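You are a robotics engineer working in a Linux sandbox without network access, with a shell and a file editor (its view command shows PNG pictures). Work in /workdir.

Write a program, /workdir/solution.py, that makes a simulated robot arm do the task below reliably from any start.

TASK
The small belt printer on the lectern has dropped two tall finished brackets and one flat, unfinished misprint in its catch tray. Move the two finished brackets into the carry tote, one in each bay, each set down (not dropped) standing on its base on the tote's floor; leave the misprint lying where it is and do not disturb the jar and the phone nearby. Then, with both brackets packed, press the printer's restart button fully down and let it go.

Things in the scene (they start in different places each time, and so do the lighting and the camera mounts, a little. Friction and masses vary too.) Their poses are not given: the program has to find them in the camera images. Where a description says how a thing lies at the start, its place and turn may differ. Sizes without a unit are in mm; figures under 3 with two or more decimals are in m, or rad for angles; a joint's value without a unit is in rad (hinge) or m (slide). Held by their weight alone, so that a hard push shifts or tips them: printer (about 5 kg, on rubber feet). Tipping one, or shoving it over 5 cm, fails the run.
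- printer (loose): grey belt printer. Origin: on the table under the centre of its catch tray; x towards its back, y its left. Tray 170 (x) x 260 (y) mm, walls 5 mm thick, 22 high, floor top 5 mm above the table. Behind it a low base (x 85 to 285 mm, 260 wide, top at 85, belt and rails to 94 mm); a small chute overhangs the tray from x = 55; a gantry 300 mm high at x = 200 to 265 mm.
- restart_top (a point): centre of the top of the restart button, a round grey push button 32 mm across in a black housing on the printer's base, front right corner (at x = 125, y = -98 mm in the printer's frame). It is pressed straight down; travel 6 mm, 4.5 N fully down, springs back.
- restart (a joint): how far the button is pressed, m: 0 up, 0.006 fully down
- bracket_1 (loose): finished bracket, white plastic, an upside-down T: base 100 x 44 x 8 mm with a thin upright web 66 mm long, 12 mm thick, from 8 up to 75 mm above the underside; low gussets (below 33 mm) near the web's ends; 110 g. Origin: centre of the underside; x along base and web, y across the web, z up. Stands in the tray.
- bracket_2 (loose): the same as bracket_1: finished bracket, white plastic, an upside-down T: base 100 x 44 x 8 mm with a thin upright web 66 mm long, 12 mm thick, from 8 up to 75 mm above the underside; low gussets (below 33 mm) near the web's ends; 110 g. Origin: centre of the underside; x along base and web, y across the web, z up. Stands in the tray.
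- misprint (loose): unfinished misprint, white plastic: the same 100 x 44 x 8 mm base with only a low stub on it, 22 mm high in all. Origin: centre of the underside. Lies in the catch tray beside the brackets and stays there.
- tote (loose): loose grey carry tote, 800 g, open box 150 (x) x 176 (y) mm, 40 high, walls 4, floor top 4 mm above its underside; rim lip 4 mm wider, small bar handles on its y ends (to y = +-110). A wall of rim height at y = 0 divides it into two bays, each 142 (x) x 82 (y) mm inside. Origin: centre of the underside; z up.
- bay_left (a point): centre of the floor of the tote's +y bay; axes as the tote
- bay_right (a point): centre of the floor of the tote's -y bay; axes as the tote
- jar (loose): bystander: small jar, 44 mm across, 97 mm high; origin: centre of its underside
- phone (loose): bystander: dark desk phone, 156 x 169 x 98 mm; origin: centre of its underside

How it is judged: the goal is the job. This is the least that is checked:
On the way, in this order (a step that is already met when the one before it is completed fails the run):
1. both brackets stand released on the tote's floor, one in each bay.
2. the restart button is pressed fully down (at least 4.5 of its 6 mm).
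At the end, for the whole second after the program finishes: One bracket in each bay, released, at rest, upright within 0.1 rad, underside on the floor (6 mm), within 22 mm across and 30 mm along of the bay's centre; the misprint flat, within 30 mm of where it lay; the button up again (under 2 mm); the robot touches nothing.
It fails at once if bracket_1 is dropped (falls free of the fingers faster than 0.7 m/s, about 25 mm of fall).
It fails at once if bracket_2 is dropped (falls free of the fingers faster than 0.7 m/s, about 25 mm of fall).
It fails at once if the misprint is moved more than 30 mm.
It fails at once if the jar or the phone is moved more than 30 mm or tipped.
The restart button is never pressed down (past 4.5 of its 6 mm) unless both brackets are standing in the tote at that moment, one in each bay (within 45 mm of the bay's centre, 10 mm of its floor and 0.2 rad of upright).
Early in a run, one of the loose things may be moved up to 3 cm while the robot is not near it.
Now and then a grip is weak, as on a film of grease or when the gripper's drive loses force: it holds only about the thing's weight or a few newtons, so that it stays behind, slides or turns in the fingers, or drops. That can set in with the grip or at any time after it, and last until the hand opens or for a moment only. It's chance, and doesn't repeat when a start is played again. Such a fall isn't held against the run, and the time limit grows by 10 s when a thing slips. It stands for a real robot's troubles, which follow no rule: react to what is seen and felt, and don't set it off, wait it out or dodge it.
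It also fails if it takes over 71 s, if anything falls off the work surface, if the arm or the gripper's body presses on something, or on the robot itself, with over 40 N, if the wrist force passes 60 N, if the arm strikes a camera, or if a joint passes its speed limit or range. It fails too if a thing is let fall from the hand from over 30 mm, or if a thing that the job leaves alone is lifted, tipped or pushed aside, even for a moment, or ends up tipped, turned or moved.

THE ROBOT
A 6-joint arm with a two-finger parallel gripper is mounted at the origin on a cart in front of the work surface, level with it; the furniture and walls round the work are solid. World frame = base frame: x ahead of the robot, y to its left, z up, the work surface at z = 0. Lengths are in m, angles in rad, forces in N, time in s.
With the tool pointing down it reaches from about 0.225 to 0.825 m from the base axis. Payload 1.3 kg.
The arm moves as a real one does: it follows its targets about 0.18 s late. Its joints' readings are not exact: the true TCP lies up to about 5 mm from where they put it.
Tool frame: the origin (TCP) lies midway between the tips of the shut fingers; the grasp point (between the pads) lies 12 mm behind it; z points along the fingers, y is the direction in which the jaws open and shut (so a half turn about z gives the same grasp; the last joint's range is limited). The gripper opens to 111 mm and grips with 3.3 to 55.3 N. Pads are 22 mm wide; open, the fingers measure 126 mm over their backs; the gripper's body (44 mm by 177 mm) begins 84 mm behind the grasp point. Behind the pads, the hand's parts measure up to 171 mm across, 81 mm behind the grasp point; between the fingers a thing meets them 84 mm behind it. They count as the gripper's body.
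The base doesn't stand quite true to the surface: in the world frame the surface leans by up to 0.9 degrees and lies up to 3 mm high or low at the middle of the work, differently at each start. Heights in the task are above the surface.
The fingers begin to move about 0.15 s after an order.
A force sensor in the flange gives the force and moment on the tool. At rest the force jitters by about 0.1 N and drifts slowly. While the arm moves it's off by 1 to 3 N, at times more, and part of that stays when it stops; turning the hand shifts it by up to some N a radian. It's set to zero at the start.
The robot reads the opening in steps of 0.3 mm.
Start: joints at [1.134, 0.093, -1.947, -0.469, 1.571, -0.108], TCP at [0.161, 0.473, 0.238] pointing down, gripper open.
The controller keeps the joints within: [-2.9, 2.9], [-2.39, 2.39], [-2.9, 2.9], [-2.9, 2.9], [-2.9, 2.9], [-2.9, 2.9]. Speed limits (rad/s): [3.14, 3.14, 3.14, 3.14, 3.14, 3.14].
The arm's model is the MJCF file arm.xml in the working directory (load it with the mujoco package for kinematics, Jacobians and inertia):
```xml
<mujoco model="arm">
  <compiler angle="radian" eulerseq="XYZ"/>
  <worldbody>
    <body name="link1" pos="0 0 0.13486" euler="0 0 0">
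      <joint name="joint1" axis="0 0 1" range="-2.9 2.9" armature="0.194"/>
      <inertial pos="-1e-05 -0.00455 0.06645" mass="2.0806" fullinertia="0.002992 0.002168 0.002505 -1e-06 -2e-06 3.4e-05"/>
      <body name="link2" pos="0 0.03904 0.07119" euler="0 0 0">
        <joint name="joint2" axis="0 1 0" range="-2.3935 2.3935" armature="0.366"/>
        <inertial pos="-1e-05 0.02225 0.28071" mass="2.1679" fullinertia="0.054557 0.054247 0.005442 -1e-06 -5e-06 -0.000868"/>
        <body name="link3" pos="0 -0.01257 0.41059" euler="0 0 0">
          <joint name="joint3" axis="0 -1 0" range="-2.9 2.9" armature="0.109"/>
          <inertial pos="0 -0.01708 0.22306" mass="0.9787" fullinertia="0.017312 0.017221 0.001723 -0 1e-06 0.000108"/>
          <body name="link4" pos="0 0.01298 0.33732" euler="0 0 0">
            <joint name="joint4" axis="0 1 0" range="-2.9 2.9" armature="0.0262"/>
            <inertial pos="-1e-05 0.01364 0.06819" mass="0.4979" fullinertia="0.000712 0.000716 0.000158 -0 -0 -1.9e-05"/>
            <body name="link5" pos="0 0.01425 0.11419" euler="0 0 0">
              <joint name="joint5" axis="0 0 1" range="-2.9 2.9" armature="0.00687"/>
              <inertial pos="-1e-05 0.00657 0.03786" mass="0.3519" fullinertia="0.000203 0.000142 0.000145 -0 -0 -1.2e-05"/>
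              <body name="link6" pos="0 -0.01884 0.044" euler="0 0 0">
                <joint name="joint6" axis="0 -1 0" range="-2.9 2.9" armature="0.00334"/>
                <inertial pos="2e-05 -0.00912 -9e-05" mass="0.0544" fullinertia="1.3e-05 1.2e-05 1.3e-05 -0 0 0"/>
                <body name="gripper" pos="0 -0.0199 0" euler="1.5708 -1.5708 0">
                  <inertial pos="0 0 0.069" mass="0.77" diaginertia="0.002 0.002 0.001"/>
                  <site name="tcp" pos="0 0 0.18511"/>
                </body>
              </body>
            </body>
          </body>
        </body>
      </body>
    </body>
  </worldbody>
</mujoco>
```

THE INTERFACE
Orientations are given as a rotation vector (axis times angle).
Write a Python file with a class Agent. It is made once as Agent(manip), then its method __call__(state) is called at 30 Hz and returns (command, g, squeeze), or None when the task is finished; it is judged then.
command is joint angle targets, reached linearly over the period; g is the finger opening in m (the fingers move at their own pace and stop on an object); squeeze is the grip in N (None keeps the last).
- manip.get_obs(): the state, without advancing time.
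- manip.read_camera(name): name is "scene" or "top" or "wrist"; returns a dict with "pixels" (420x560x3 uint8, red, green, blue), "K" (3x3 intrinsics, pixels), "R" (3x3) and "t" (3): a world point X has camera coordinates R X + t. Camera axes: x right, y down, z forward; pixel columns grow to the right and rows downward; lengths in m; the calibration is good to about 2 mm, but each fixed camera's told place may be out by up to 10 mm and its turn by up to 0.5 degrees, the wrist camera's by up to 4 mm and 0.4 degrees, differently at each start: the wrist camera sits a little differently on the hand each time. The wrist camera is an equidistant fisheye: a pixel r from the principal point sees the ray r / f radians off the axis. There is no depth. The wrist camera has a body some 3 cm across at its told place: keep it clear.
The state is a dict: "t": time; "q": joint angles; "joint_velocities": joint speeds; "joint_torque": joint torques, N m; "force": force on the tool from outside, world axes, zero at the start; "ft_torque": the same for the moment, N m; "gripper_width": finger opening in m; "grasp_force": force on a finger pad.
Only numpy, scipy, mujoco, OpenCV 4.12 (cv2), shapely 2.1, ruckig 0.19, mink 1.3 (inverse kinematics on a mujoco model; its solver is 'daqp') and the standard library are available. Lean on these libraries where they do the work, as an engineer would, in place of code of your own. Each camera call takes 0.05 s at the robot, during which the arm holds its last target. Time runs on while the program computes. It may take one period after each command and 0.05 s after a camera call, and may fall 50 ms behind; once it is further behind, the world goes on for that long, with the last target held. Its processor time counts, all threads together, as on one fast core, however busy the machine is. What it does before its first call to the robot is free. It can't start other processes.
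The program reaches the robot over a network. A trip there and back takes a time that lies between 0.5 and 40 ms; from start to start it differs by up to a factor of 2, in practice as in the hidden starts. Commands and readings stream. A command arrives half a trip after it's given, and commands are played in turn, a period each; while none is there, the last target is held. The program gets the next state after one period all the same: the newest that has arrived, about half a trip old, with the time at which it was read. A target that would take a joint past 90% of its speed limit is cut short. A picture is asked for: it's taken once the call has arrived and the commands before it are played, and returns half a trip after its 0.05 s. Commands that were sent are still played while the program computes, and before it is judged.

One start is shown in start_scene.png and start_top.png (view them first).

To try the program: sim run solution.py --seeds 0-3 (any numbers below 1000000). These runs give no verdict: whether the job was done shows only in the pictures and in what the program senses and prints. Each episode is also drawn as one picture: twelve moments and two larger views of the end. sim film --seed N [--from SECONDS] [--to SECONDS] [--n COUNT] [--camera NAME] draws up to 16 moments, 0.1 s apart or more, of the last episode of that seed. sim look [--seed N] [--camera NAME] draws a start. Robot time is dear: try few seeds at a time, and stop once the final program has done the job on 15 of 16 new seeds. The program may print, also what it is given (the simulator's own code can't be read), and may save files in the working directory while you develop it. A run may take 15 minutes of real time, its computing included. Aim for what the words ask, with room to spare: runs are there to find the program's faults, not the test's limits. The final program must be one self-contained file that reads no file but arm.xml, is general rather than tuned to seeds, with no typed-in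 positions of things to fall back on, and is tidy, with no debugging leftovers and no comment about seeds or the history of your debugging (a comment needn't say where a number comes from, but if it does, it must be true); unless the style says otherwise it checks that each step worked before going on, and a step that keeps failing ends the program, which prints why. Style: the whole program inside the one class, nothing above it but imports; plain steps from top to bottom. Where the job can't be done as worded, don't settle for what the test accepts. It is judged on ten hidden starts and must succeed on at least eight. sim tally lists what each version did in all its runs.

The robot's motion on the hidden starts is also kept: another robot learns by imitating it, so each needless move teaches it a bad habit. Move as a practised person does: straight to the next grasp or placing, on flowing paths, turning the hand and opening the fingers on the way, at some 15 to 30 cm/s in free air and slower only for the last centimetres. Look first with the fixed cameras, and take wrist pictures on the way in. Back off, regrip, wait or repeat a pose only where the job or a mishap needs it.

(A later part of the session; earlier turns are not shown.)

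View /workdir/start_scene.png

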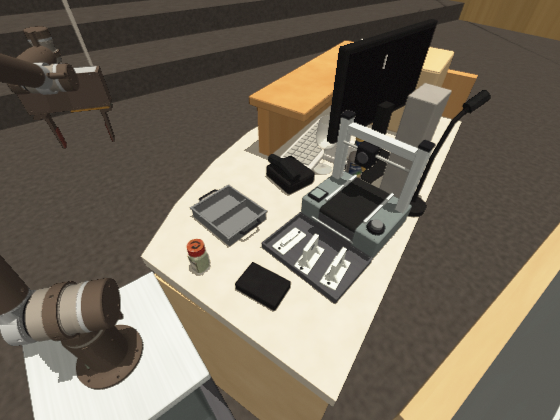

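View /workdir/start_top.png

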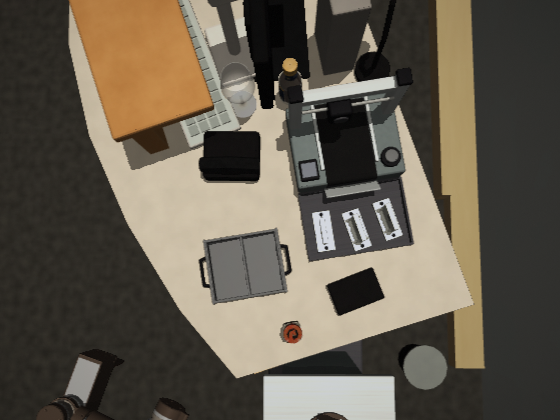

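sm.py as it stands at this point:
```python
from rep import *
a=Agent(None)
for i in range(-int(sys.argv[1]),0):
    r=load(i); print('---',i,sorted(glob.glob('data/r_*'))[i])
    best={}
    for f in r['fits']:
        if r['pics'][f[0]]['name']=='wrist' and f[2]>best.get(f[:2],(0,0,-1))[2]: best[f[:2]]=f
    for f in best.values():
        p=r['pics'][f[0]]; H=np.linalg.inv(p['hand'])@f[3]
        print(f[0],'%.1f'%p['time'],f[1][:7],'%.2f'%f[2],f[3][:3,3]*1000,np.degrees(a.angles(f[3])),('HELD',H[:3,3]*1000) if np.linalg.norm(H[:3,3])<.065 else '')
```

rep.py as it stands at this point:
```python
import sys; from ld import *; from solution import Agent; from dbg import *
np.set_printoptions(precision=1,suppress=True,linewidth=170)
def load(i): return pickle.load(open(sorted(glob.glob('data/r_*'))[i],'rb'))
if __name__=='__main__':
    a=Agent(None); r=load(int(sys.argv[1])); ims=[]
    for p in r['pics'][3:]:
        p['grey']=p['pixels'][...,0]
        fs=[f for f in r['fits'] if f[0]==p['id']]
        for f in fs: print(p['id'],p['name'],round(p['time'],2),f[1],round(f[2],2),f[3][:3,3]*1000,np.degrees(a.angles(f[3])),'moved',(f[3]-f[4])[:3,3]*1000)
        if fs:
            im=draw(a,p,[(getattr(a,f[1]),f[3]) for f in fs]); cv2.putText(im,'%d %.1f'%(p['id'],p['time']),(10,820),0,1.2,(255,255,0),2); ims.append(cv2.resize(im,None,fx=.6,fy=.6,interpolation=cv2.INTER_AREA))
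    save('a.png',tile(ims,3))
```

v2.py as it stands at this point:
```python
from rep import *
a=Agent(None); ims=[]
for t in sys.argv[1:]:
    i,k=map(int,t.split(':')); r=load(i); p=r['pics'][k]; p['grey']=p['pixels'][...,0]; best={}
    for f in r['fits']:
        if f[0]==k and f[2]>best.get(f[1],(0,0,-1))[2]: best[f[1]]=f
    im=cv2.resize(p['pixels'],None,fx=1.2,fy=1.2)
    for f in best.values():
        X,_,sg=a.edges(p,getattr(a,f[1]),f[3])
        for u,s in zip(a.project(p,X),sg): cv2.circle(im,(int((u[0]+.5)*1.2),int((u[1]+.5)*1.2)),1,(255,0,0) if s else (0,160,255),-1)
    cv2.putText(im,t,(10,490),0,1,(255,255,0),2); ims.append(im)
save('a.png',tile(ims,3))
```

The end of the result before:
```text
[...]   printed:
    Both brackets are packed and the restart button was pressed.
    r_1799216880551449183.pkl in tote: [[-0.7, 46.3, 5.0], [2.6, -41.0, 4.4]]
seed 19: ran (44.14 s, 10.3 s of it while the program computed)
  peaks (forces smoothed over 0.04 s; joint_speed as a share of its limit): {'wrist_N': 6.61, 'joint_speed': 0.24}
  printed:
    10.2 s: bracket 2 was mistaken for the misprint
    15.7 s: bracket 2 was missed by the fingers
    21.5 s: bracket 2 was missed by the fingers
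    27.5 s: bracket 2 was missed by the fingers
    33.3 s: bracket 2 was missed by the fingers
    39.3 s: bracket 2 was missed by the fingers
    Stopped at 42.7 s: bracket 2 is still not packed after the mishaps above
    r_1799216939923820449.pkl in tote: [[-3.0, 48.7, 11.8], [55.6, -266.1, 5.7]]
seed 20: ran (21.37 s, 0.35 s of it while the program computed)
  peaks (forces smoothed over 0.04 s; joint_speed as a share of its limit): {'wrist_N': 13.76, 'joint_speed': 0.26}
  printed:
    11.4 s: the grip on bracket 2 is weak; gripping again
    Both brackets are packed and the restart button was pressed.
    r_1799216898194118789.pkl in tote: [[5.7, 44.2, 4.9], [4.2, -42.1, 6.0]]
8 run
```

```bash
cd /workdir; python sm.py 8 > o.txt; grep -A34 858232569878 o.txt; grep -A22 939923820449 o.txt; python -c "
from rep import *
for i,t0,t1 in ((-6,4.4,5),(-2,11,11.6),(-5,14.6,17)):
  r=load(i); L=r['log']; print(i)
  for l in L[(L[:,0]>t0)&(L[:,0]<t1)][::2]: print('%.2f'%l[0],l[1:7]*1000,l[7:10],'%.1f %.1f'%(l[10]*1000,l[11]))
"; python v2.py -1:11 -1:12 -1:13 -5:16 -5:17 -5:18
```

View /workdir/a.png

```text
--- -5 data/r_1799216858232569878.pkl
3 3.0 printer 0.54 [498.3 -34.8   1. ] [-5.8 -0.   0.2] 
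3 3.0 bracket 0.49 [475.7 -32.2   0.7] [-8.   0.  -0.1] 
4 3.6 bracket 0.67 [478.2 -28.6   6.4] [-8.7 -0.1  0.6] 
4 3.6 web_mod 0.54 [478.  -28.7   6.4] [-8.6 -0.   0.8] 
6 5.0 stray_m 0.59 [477.2 -24.2   7.8] [-9.   8.4  0.7] ('HELD', array([ -2.5,   4.6, -35.3]))
7 5.3 stray_m 0.60 [470.  -22.4  20.2] [-9.2  9.7  0.8] ('HELD', array([ -2.4,   4.6, -35.1]))
8 7.0 stray_m 0.59 [421.3 236.7 125.8] [20.2  2.7  1. ] ('HELD', array([ -2.5,   4.9, -35.2]))
8 7.0 tote_mo 0.48 [450.  318.1   0.6] [31.5  0.  -0.1] 
9 7.5 stray_m 0.57 [411.1 334.1 126.7] [30.   0.5  0.7] ('HELD', array([ -2.5,   4.7, -35.3]))
9 7.5 tote_mo 0.61 [449.  314.8   1.8] [31.4 -0.1 -0.2] 
10 9.5 bracket 0.68 [428.7 354.    9. ] [31.4 -0.1  0.9] 
11 11.3 printer 0.56 [493.4 -39.6  -7. ] [-5.4  0.1  0.3] 
11 11.3 bracket 0.53 [ 469.5 -125.4   -3.1] [ 2.2 -0.1 -0.1] 
12 11.8 bracket 0.53 [ 470.3 -121.9    5. ] [ 3.2 -0.1  0.2] 
12 11.8 web_mod 0.43 [ 470.4 -122.1    4.7] [ 3.3 -0.1  0.3] 
14 13.3 stray_m 0.60 [ 469.1 -118.3    7.4] [3.  9.3 0.2] ('HELD', array([ -1.3,   4.7, -34.2]))
15 13.6 stray_m 0.62 [ 463.5 -112.9   20.3] [3.1 9.6 1.1] ('HELD', array([ -1. ,   4.7, -33.5]))
16 15.2 stray_m 0.59 [468.1 184.2  83.7] [24.2  2.8  0.3] ('HELD', array([ -1.3,   5. , -33.7]))
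16 15.2 tote_mo 0.40 [450.2 317.9   0.7] [31.4  0.1  0.2] 
17 15.6 stray_m 0.57 [469.3 255.7  83.7] [29.7  1.1  0.1] ('HELD', array([ -1.3,   4.5, -33.9]))
17 15.6 tote_mo 0.43 [449.8 316.   -0.8] [31.5 -0.   0.1] 
18 16.5 stray_m 0.60 [475.6 281.1  17.8] [31.6 -0.8  0.1] ('HELD', array([ -1.6,   4.6, -34.6]))
19 16.9 stray_m 0.62 [469.3 278.5  21.6] [31.5 -0.1  0.1] ('HELD', array([ -3.3,   4.5, -35.9]))
19 16.9 tote_mo 0.65 [449.  313.    4.2] [31.3 -0.   0.6] 
20 17.0 stray_m 0.62 [467.2 277.1  36.6] [31.5  0.1 -0. ] ('HELD', array([ -3.2,   4.5, -35.4]))
20 17.0 tote_mo 0.66 [449.  313.1   4. ] [31.3 -0.1  0.6] 
21 19.1 bracket 0.67 [471.6 278.7   8.8] [32.   0.3  0.8] 
22 20.9 panel_m 0.51 [496.1 -40.1  -7.1] [-4.8 -0.  -0. ] 
--- -4 data/r_1799216867084160505.pkl
3 2.3 printer 0.82 [488.   25.4   4.1] [10.9 -0.1 -0. ] 
3 2.3 bracket 0.68 [460.  103.3   9.9] [13.4 -0.3  0.1] 
4 2.9 bracket 0.74 [461.  103.9  10.2] [13.7 -0.6  0.5] 
4 2.9 web_mod 0.59 [460.9 103.9  10.1] [13.8 -0.7  0.5] 
6 4.3 stray_m 0.79 [460.1 105.   10.2] [13.4 -1.3  0.6] ('HELD', array([ -1.2,   1.4, -36.4]))
--- -1 data/r_1799216939923820449.pkl
3 2.4 printer 0.69 [485.1 -13.6   8.1] [-10.2   0.1  -0. ] 
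3 2.4 bracket 0.43 [475.4  72.6   4.3] [-11.   -0.1  -0.2] 
4 3.0 bracket 0.58 [477.9  75.5   8.8] [-11.   -0.1   0.3] 
4 3.0 web_mod 0.45 [477.8  75.3   8.8] [-10.9  -0.1   0.5] 
6 4.4 stray_m 0.62 [476.5  78.7   9.6] [-11.3   4.1   1.4] ('HELD', array([ -2.5,   3.1, -35.7]))
7 4.7 stray_m 0.66 [469.9  78.5  21.2] [-11.5   3.8   0.4] ('HELD', array([ -2.4,   3.1, -36.6]))
8 5.7 stray_m 0.70 [475.8 200.5  78.6] [-13.6  -2.5   0.5] ('HELD', array([ -2.2,   3.1, -39.4]))
8 5.7 tote_mo 0.41 [481.3 272.7  -1.4] [-15.6   0.1  -0.1] 
9 6.2 stray_m 0.69 [477.7 295.5  78.9] [-14.5  -1.8   0.5] ('HELD', array([ -2.2,   3. , -38.9]))
9 6.2 tote_mo 0.52 [478.6 270.9  -3.1] [-16.5   0.1   0.2] 
10 8.1 bracket 0.66 [493.7 315.   10.1] [-16.6  -0.5   1.1] 
11 9.7 printer 0.64 [482.2 -14.   -5.6] [-9.3 -0.6  0.1] 
11 9.7 bracket 0.43 [449.7 -89.2  12.2] [-9.  -0.1  0.1] 
12 10.2 bracket 0.42 [451.4 -89.2  22.8] [-7.9 -0.   0. ] 
12 10.2 web_mod 0.29 [451.5 -89.4  22.9] [-7.9  0.1  0.1] 
13 11.6 tote_mo 0.64 [483.1 267.6  -2. ] [-15.9   0.1  -0.2] 
13 11.6 stray_m 0.64 [464.1  -3.8   6.1] [173.5   1.1   1.3] 
14 13.9 stray_m 0.58 [463.5  -3.8   4.2] [173.3   0.3   3.1] 
14 13.9 web_mod 0.35 [463.4  -4.1   4.2] [173.5   0.3   3.2] 
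16 17.2 tote_mo 0.64 [483.1 267.2  -1.6] [-15.9   0.   -0.2] 
16 17.2 stray_m 0.64 [463.5  -3.7   3.8] [173.2  -2.1   1.8] 
17 19.7 stray_m 0.58 [463.4  -4.    3.2] [173.2  -1.9   3.7] 
-6
4.43 [430.9 -29.3  44.1 431.4 -29.5  44.2] [-2.7 -1.3 -0.7] 11.9 25.0
4.50 [430.9 -29.3  46.2 431.4 -29.5  44.2] [-2.7 -1.9 -0.9] 11.9 25.0
4.57 [430.9 -29.3  51.7 431.4 -29.5  44.2] [-2.3 -2.1 -1.1] 11.9 25.0
4.70 [430.9 -29.3  43.8 429.7 -29.9  43.7] [-1.9 -2.8 -1.3] 11.9 4.2
4.77 [430.9 -29.3  43.8 429.2 -30.   44.4] [-2.4 -3.1 -0.5] 11.9 4.1
4.83 [430.9 -29.3  43.8 429.2 -29.9  44.3] [-2.4 -2.3 -1.3] 11.9 4.1
4.90 [430.9 -29.3  43.8 430.4 -29.2  45. ] [-1.6 -1.5 -0.7] 14.6 0.0
4.97 [430.9 -29.3  43.8 431.4 -28.8  45.6] [-2.  -2.5 -0.8] 22.9 0.0
-2
11.01 [446.7 -70.3  45.7 447.1 -71.2  46.6] [ 4.6 -1.4 -0.3] 34.0 0.0
11.07 [446.7 -70.3  45.7 446.9 -71.1  46.3] [ 4.3 -1.9 -0.1] 23.8 0.0
11.14 [446.7 -70.3  45.7 446.9 -71.   46.1] [ 4.2 -1.8 -0.1] 13.1 0.0
11.21 [446.7 -70.3  46.  447.  -71.1  46.2] [ 4.2 -1.5  1.2] 11.9 25.0
11.28 [446.7 -70.3  48.  447.  -71.1  46.2] [ 4.  -1.6  1.4] 11.9 25.0
11.34 [446.7 -70.3  53.5 447.  -71.1  46.1] [ 4.5 -1.5  0.7] 11.9 18.7
11.46 [446.7 -70.3  45.7 445.6 -70.9  45.4] [ 5.5 -2.4 -0.4] 11.9 4.9
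11.53 [446.7 -70.3  45.7 445.1 -70.3  45.7] [ 5.2 -1.8  0.3] 11.9 4.8
11.59 [446.7 -70.3  45.7 445.  -70.3  45.6] [ 4.4 -1.4  0.1] 11.9 4.8
-5
14.62 [470.3  68.2 116.  472.    6.1 115.9] [ 0.9 -1.4 -1.4] 11.9 24.9
14.69 [470.3  86.8 116.  472.   25.1 116.5] [ 1.6 -1.3 -0.1] 11.9 24.9
14.76 [470.3 105.5 116.  472.3  44.4 117.9] [ 1.1 -4.6 -0.9] 11.9 24.9
14.82 [470.3 124.2 116.  472.7  63.8 119.8] [ 1.1 -2.   1.5] 11.9 24.9
14.89 [470.3 142.8 116.  471.6  83.4 119.6] [ 0.8 -1.6  0.7] 11.9 24.9
14.96 [470.3 161.5 116.  469.3 103.2 118.2] [ 3.  -2.6 -0.3] 11.9 24.9
15.03 [470.3 180.2 116.  467.7 122.2 117.2] [ 0.7 -0.4  0.7] 11.9 24.9
15.09 [470.3 198.8 116.  467.7 140.3 117.3] [ 3.4 -2.6  0.1] 11.9 24.9
15.16 [470.3 217.  116.  467.9 158.1 117.4] [ 2.  -1.1 -0.5] 11.9 24.9
15.22 [470.3 233.5 116.  467.9 176.2 117.3] [ 0.9 -1.8 -0.6] 11.9 24.9
15.36 [470.4 247.5 116.  466.3 213.3 117.6] [0.6 1.2 0.1] 11.9 24.9
15.43 [470.7 258.8 116.  466.7 222.3 117.4] [ 0.8 -2.2  1.3] 11.9 24.9
15.49 [470.9 267.  116.  468.  231.  117.2] [ 0.8 -2.6  0.1] 11.9 24.9
15.56 [471.2 272.  116.  468.3 243.  117.4] [ 0.4 -1.6  0. ] 11.9 24.9
15.69 [471.4 274.3 115.  467.4 265.4 117.4] [ 0.2 -0.1 -1.3] 11.9 24.9
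15.76 [471.3 274.6 111.4 468.3 269.7 117. ] [ 0.1 -0.7 -1.5] 11.9 24.9
15.82 [471.1 274.  104.2 470.6 269.8 116.3] [ 1.5 -1.2  0. ] 11.9 24.9
15.89 [471.  273.4  94.7 470.8 272.9 114.6] [ 0.9 -0.2  0.5] 11.9 24.9
15.96 [470.9 273.3  84.7 471.3 276.  111.4] [-0.2 -2.2  0.9] 11.9 24.9
16.02 [470.9 273.3  74.7 474.1 276.1 106.8] [-0.1 -2.6  1.5] 11.9 24.9
16.09 [470.9 273.3  64.8 475.2 274.4  98.7] [ 0.6 -0.5  0.9] 11.9 24.9
16.16 [470.9 273.3  55.6 474.6 275.1  89.1] [ 0.1 -1.1 -0.2] 11.9 24.9
16.23 [470.9 273.3  48.9 474.4 275.6  79.5] [ 0.8 -0.4 -0.4] 11.9 24.9
16.29 [470.9 273.3  45.5 474.3 275.5  69.8] [ 0.8  0.2 -1.2] 11.9 24.9
16.36 [470.9 273.3  44.  474.1 275.2  61. ] [ 1.1  0.1 -1.2] 11.9 24.9
16.43 [470.9 273.3  43.2 474.  274.9  54.5] [ 0.7 -0.9 -0.8] 11.9 24.9
16.55 [470.9 273.3  52.7 475.7 276.4  51.4] [ 0.9 -1.5  8.3] 11.9 25.0
16.62 [470.9 273.3  54.7 476.  276.5  51.2] [ 0.9 -1.5  7. ] 11.9 25.0
16.68 [470.9 273.3  60.2 475.7 276.4  51.3] [ 2.5 -0.4  6.2] 11.9 25.0
16.75 [470.9 273.3  69.5 473.7 275.4  50.9] [ 2.  -0.3  2.5] 11.9 25.0
16.82 [470.9 273.3  80.9 470.6 274.   51.1] [ 1.  -1.6 -0.9] 11.9 25.0
16.88 [471.  273.4  92.9 469.6 273.5  56.6] [ 1.5 -1.5 -1.2] 11.9 25.0
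```

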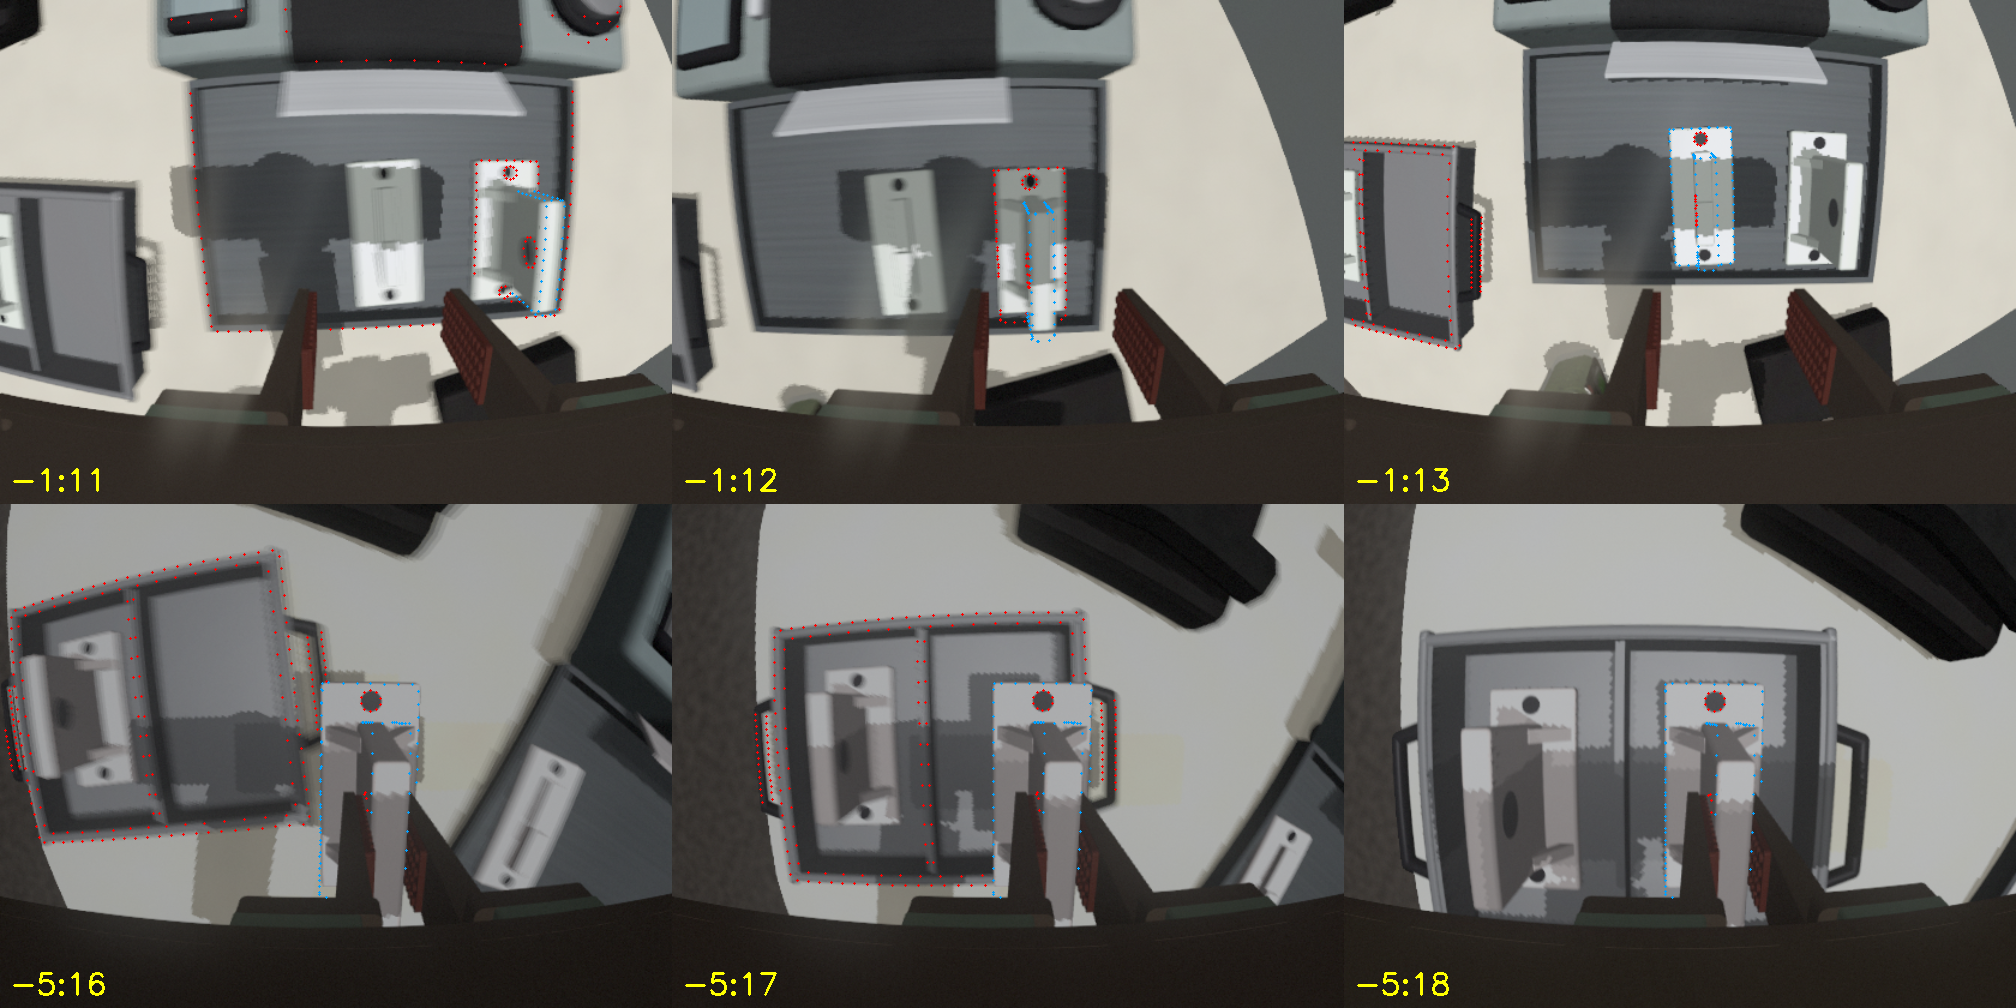

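```bash
cd /workdir; cat > t11.py <<'E'
from rep import *
a=Agent(None)
files=sorted(glob.glob('data/r_*')); R=[pickle.load(open(f,'rb')) for f in files]
def grey(p,s=.7): p['grey']=cv2.GaussianBlur(cv2.cvtColor(p["pixels"], cv2.COLOR_RGB2GRAY).astype(np.float32), (0, 0), s); return p
def speed(r,p):
    L=r['log']; k=np.searchsorted(L[:,0],p['time']); return np.linalg.norm(L[k+1,4:6]-L[k-1,4:6])/(L[k+1,0]-L[k-1,0])
E={}
for n,r in enumerate(R):
    L=r['log']; h=(L[:,10]>.011)&(L[:,10]<.0121)&(L[:,11]<12)&(L[:,11]>.5)
    if h.sum()>2: print('weak',n,L[h,0][[0,-1]],L[h,11].mean().round(1))
    if n<7: continue
    for k,p in enumerate(r['pics'][3:-3],3):
        if p['name']=='top' and r['pics'][k+1]['name']=='wrist' and any(f[0]==k-2 and f[1]=='printer_model' for f in r['fits']):
            B2=max([f for f in r['fits'] if f[0]==k-1 and f[1]=='bracket_model'],key=lambda f:f[2])[3]
            q=grey(r['pics'][k+1]); q['blockers']=q['blockers'][:3]
            sc,G=a.find(q,a.bracket_model,[q['hand']@a.pose(0,0,-.036)],.008,.001,(.02,.02,.01,.001,.001,.05))[0]
            H=np.linalg.inv(q['hand'])@G; row=[]
            for s in (.7,1.3,2):
                for j in (1,2):
                    pp=grey(r['pics'][k-3+j],s); s2,B=a.find(pp,a.bracket_model,a.turns(B2,.05,.05),.016,.002,a.UPRIGHT)[0]
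                    E.setdefault((s,j),[]).append([*(B-G)[:3,3]*1000,s2]); row.append((B-G)[2,3]*1000)
            print(n,'v',np.round([speed(r,r['pics'][k-2]),speed(r,r['pics'][k-1])],2).tolist(),'held %.2f'%sc,H[:3,3]*1000,np.degrees(a.angles(H)),np.array(row))
np.set_printoptions(precision=2)
for k,v in E.items(): v=np.array(v); print(k,v.mean(0),v.std(0),np.abs(v[:,:3]).max(0),v[:,3].min().round(2))
E
python t11.py
```

```text
7 v [0.27, 0.04] held 0.74 [ -0.8   2.1 -34.6] [0.2 0.  0. ] [-1.9 -1.6 -2.4 -1.9 -2.8 -2.1]
7 v [0.28, 0.04] held 0.74 [ -0.4   2.1 -34.9] [0.2 0.  0. ] [-2.  -1.2 -2.1 -1.7 -2.5 -1.9]
8 v [0.28, 0.05] held 0.74 [ -1.5   2.  -35.3] [-0.3  0.   0. ] [-0.9 -0.1 -1.3 -0.4 -2.  -0.6]
8 v [0.28, 0.02] held 0.75 [ -0.9   2.  -37.4] [-0.2  0.  -0. ] [-6.3  0.8 -6.7 -1.8 -6.8  0.1]
9 v [0.28, 0.05] held 0.75 [ -1.2   1.2 -36.6] [-0.2  0.   0. ] [-0.7  0.1 -0.9 -0.4 -1.1 -0.5]
10 v [0.28, 0.04] held 0.73 [ -1.7  -0.4 -35.6] [ 0. -0. -0.] [ 7.5 -0.7  1.6 -1.1  1.  -1.1]
11 v [0.28, 0.04] held 0.61 [ -1.4   3.7 -36.7] [-0.  0.  0.] [-0.5  0.3 -0.9 -0.1 -1.4 -0.2]
12 v [0.28, 0.05] held 0.75 [ -2.5  -0.9 -37.8] [-0.2  0.  -0. ] [ 0.   0.  -0.3 -0.5 -0.5 -0.6]
13 v [0.28, 0.04] held 0.61 [ -1.5   3.7 -36.7] [-0.  0.  0.] [-2.2  0.3 -0.8 -0.  -1.2 -0.1]
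14 v [0.28, 0.05] held 0.75 [ -2.5  -0.9 -37.9] [-0.2  0.  -0. ] [ 0.   0.1 -0.2 -0.5  0.2 -0.6]
15 v [0.28, 0.05] held 0.75 [ -1.2   1.2 -36.6] [-0.2  0.  -0. ] [-0.6  0.1 -0.9 -0.4 -1.3 -0.6]
15 v [0.28, 0.05] held 0.75 [ -1.3   1.3 -36.5] [-0.2  0.   0. ] [-1.  -0.4 -2.4 -1.  -1.1 -1.3]
weak 16 [4.8 5.2] 6.5
16 v [0.28, 0.04] held 0.73 [ -1.8  -0.4 -35.9] [ 0. -0. -0.] [ 7.9 -0.3  6.4 -0.9  1.3 -1.1]
16 v [0.28, 0.06] held 0.72 [ -2.   -0.5 -37. ] [-0.1 -0.  -0. ] [ 2.   0.2  1.7  0.   1.7 -0.1]
weak 17 [4.8 5. ] 1.7
17 v [0.28, 0.04] held 0.72 [ -1.8  -0.5 -36.2] [-0.1 -0.  -0. ] [ 3.1 -0.1  2.3 -0.6  1.7 -0.7]
18 v [0.28, 0.05] held 0.74 [ -2.5  -0.9 -37.8] [-0.1  0.  -0. ] [-0.  -0.  -0.2 -0.6 -0.2 -0.7]
18 v [0.28, 0.03] held 0.75 [ -2.6  -0.9 -38.1] [-0.2  0.  -0. ] [-6.9  0.4 -7.4  0.  -7.5 -0.3]
19 v [0.28, 0.04] held 0.61 [ -1.5   3.7 -36.7] [-0.  0.  0.] [-2.1  0.3 -1.  -0.1 -1.1 -0.1]
19 v [0.27, 0.03] held 0.66 [ -1.    3.5 -35.5] [0.1 0.  0. ] [-2.9 -0.7 -3.8 -1.1 -2.6 -0.8]
20 v [0.28, 0.08] held 0.71 [ -1.8  -1.4 -36.2] [-0.2 -0.  -0. ] [-0.3 -0.3 -0.6 -0.6 -1.1 -0.7]
20 v [0.28, 0.04] held 0.71 [ -1.2  -1.4 -36.5] [-0. -0. -0.] [-7.6 -0.  -7.9 -2.  -8.1 -0.6]
21 v [0.28, 0.08] held 0.70 [ -1.   -0.  -34.3] [ 0.2 -0.   0. ] [-2.2 -2.  -2.4 -2.6 -2.6 -2.6]
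21 v [0.28, 0.06] held 0.71 [ -0.5   0.  -33.8] [ 0.1 -0.   0. ] [ -3.3  -2.3 -11.   -2.9 -10.7  -2.9]
22 v [0.28, 0.05] held 0.75 [ -1.4   1.3 -37.3] [-0.2  0.  -0. ] [ 0.1  1.  -0.   0.5 -0.5  0.5]
22 v [0.28, 0.04] held 0.74 [ -0.8   1.3 -36.7] [-0.2  0.  -0. ] [ 0.5  0.2  0.4 -0.2 -0.2 -0.3]
weak 23 [ 4.7 16.5] 5.4
23 v [0.28, 0.05] held 0.75 [ -2.5  -0.9 -37.7] [-0.1  0.  -0. ] [-0.2 -0.1 -0.2 -0.5 -0.4 -0.7]
23 v [0.28, 0.04] held 0.74 [ -2.2  -0.9 -38.1] [-0.2  0.  -0. ] [-7.1  0.2 -7.6 -0.3 -7.8 -0.5]
24 v [0.28, 0.04] held 0.70 [ -1.8   4.6 -38.4] [-0.2  0.   0. ] [4.3 1.1 6.8 0.5 2.3 0.4]
24 v [0.28, 0.06] held 0.67 [ -0.7   4.7 -37.8] [-0.2  0.   0. ] [-7.4  1.3 -7.5  1.5 -7.2  1. ]
25 v [0.27, 0.05] held 0.78 [ -1.3   1.4 -36.4] [-0.4 -0.  -0. ] [ 0.  -0.2 -0.2 -0.5 -0.5 -0.6]
25 v [0.28, 0.05] held 0.78 [ -1.3   1.3 -36.2] [-0.3 -0.  -0. ] [-0.6 -0.2 -6.7 -0.7 -7.7 -0.8]
26 v [0.27, 0.05] held 0.68 [ -1.3   0.2 -35.8] [-0. -0. -0.] [-1.9 -0.2 -2.6 -0.6 -5.6 -0.9]
26 v [0.28, 0.03] held 0.66 [ -0.6   0.2 -36.2] [-0.1 -0.   0. ] [-0.7 -0.3 -1.  -0.6 -7.1 -0.8]
weak 27 [ 5.3 11.6] 6.7
27 v [0.27, 0.05] held 0.70 [ -2.3   0.7 -38.7] [-0. -0. -0.] [-0.8 -0.5 -1.1  0.4 -3.4  0.3]
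27 v [0.29, 0.08] held 0.72 [ -1.    0.8 -36.5] [ 0.1 -0.   0. ] [-2.5 -1.  -2.8 -1.3 -3.1 -1.7]
28 v [0.28, 0.06] held 0.70 [ -2.3   3.1 -37.1] [-0.2 -0.   0. ] [ 2.  -0.4  1.2 -0.9  0.1 -3.9]
(0.7, 1) [-0.19 -1.98 -0.98  0.64] [0.85 2.27 3.44 0.1 ] [2.01 7.76 7.89] 0.44
(0.7, 2) [ 0.57 -0.54 -0.18  0.68] [0.39 1.55 0.75 0.04] [1.17 4.36 2.32] 0.53
(1.3, 1) [-0.28 -2.31 -1.73  0.59] [0.9  2.15 3.7  0.09] [ 2.15  7.53 10.99] 0.38
(1.3, 2) [ 0.5  -0.61 -0.66  0.6 ] [0.42 1.54 0.85 0.03] [1.17 4.39 2.87] 0.51
(2, 1) [-0.32 -2.63 -2.5   0.53] [1.02 2.29 3.29 0.06] [ 2.74  7.94 10.7 ] 0.39
(2, 2) [ 0.49 -0.63 -0.78  0.52] [0.41 1.55 0.95 0.02] [1.2  4.46 3.92] 0.46
```

```bash
cd /workdir; cat > t12.py <<'E'
from rep import *
a=Agent(None)
def grey(p,s=.7): p['grey']=cv2.GaussianBlur(cv2.cvtColor(p["pixels"], cv2.COLOR_RGB2GRAY).astype(np.float32), (0, 0), s); return p
for n in (23,27):
    L=load(n)['log']; h=(L[:,10]>.011)&(L[:,10]<.0121)&(L[:,11]<20)&(L[:,11]>.5); print(n,L[h][:,[0,11,6]].round(2).tolist())
r=load(-1); L=r['log']
for l in L[(L[:,0]>9.9)&(L[:,0]<10.5)]: print('%.2f'%l[0],l[1:7]*1000)
for s in (.7,1.3,2):
  p=grey(r['pics'][12],s)
  for z in (-.004,.002,.008,.014,.02):
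    B=a.pose(.451,-.089,z,-.14); T=a.search(p,a.bracket_model,[B],.016,.002,1,0.01)[0]; sc,T=a.refine(p,a.bracket_model,T,a.UPRIGHT,(7,5,3,2)); print(s,z,round(sc,2),T[:3,3]*1000)
save('a.png',cv2.resize(p['pixels'][120:300,220:360],None,fx=5,fy=5,interpolation=0))
E
python t12.py
```

View /workdir/a.png

```text
23 [[4.67, 4.48, 0.04], [4.7, 4.22, 0.04], [4.73, 4.16, 0.04], [4.77, 4.15, 0.04], [4.8, 4.15, 0.04], [4.83, 4.15, 0.04], [16.48, 14.69, 0.16], [16.51, 9.53, 0.16], [16.54, 8.59, 0.16]]
27 [[5.32, 19.11, 0.11], [5.35, 11.87, 0.11], [5.38, 10.59, 0.12], [5.42, 10.3, 0.12], [11.34, 18.75, 0.05], [11.42, 5.02, 0.05], [11.46, 4.85, 0.05], [11.49, 4.81, 0.05], [11.52, 4.8, 0.05], [11.56, 4.8, 0.05], [11.59, 4.8, 0.05], [11.62, 4.8, 0.05]]
9.92 [453.5 -76.9 140.  458.3 -42.2 141.4]
9.95 [452.8 -80.7 140.  457.4 -48.9 141.4]
9.98 [452.3 -83.8 139.7 456.5 -55.  141.4]
10.02 [451.8 -86.1 139.  456.3 -58.7 141.3]
10.05 [451.3 -87.7 137.6 456.  -62.5 141.4]
10.08 [450.8 -88.6 135.4 455.  -69.3 141.5]
10.12 [450.3 -89.1 132.2 453.9 -75.7 141.5]
10.15 [449.9 -89.3 128.2 453.1 -80.9 141.6]
10.18 [449.7 -89.3 123.6 452.5 -85.2 141.6]
10.22 [449.6 -89.2 118.7 451.7 -90.1 141.5]
10.32 [449.6 -88.9 113.8 452.1 -88.4 135.8]
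10.35 [449.5 -88.4 108.9 450.5 -89.1 132.5]
10.38 [449.2 -87.3 104.3 450.1 -89.6 130. ]
10.42 [448.7 -85.7 100.3 450.5 -89.9 127.7]
10.45 [448.3 -83.3  97.1 450.8 -89.8 124.6]
10.48 [447.9 -80.2  94.9 450.6 -89.5 120.7]
0.7 -0.004 0.39 [450.  -89.    0.5]
0.7 0.002 0.4 [450.3 -89.    3. ]
0.7 0.008 0.39 [450.6 -89.   11. ]
0.7 0.014 0.4 [450.9 -89.   14. ]
0.7 0.02 0.43 [451.4 -89.4  23.2]
1.3 -0.004 0.33 [449.7 -89.   -0.6]
1.3 0.002 0.35 [450.  -89.1   2.5]
1.3 0.008 0.34 [450.4 -89.2  10.5]
1.3 0.014 0.39 [450.8 -89.5  18.3]
1.3 0.02 0.4 [451.  -89.4  21. ]
2 -0.004 0.3 [449.3 -89.3  -0.5]
2 0.002 0.34 [449.9 -89.5   3.4]
2 0.008 0.34 [450.9 -89.7   7.4]
2 0.014 0.38 [450.5 -89.7  15.4]
2 0.02 0.37 [450.7 -89.5  18.5]
```

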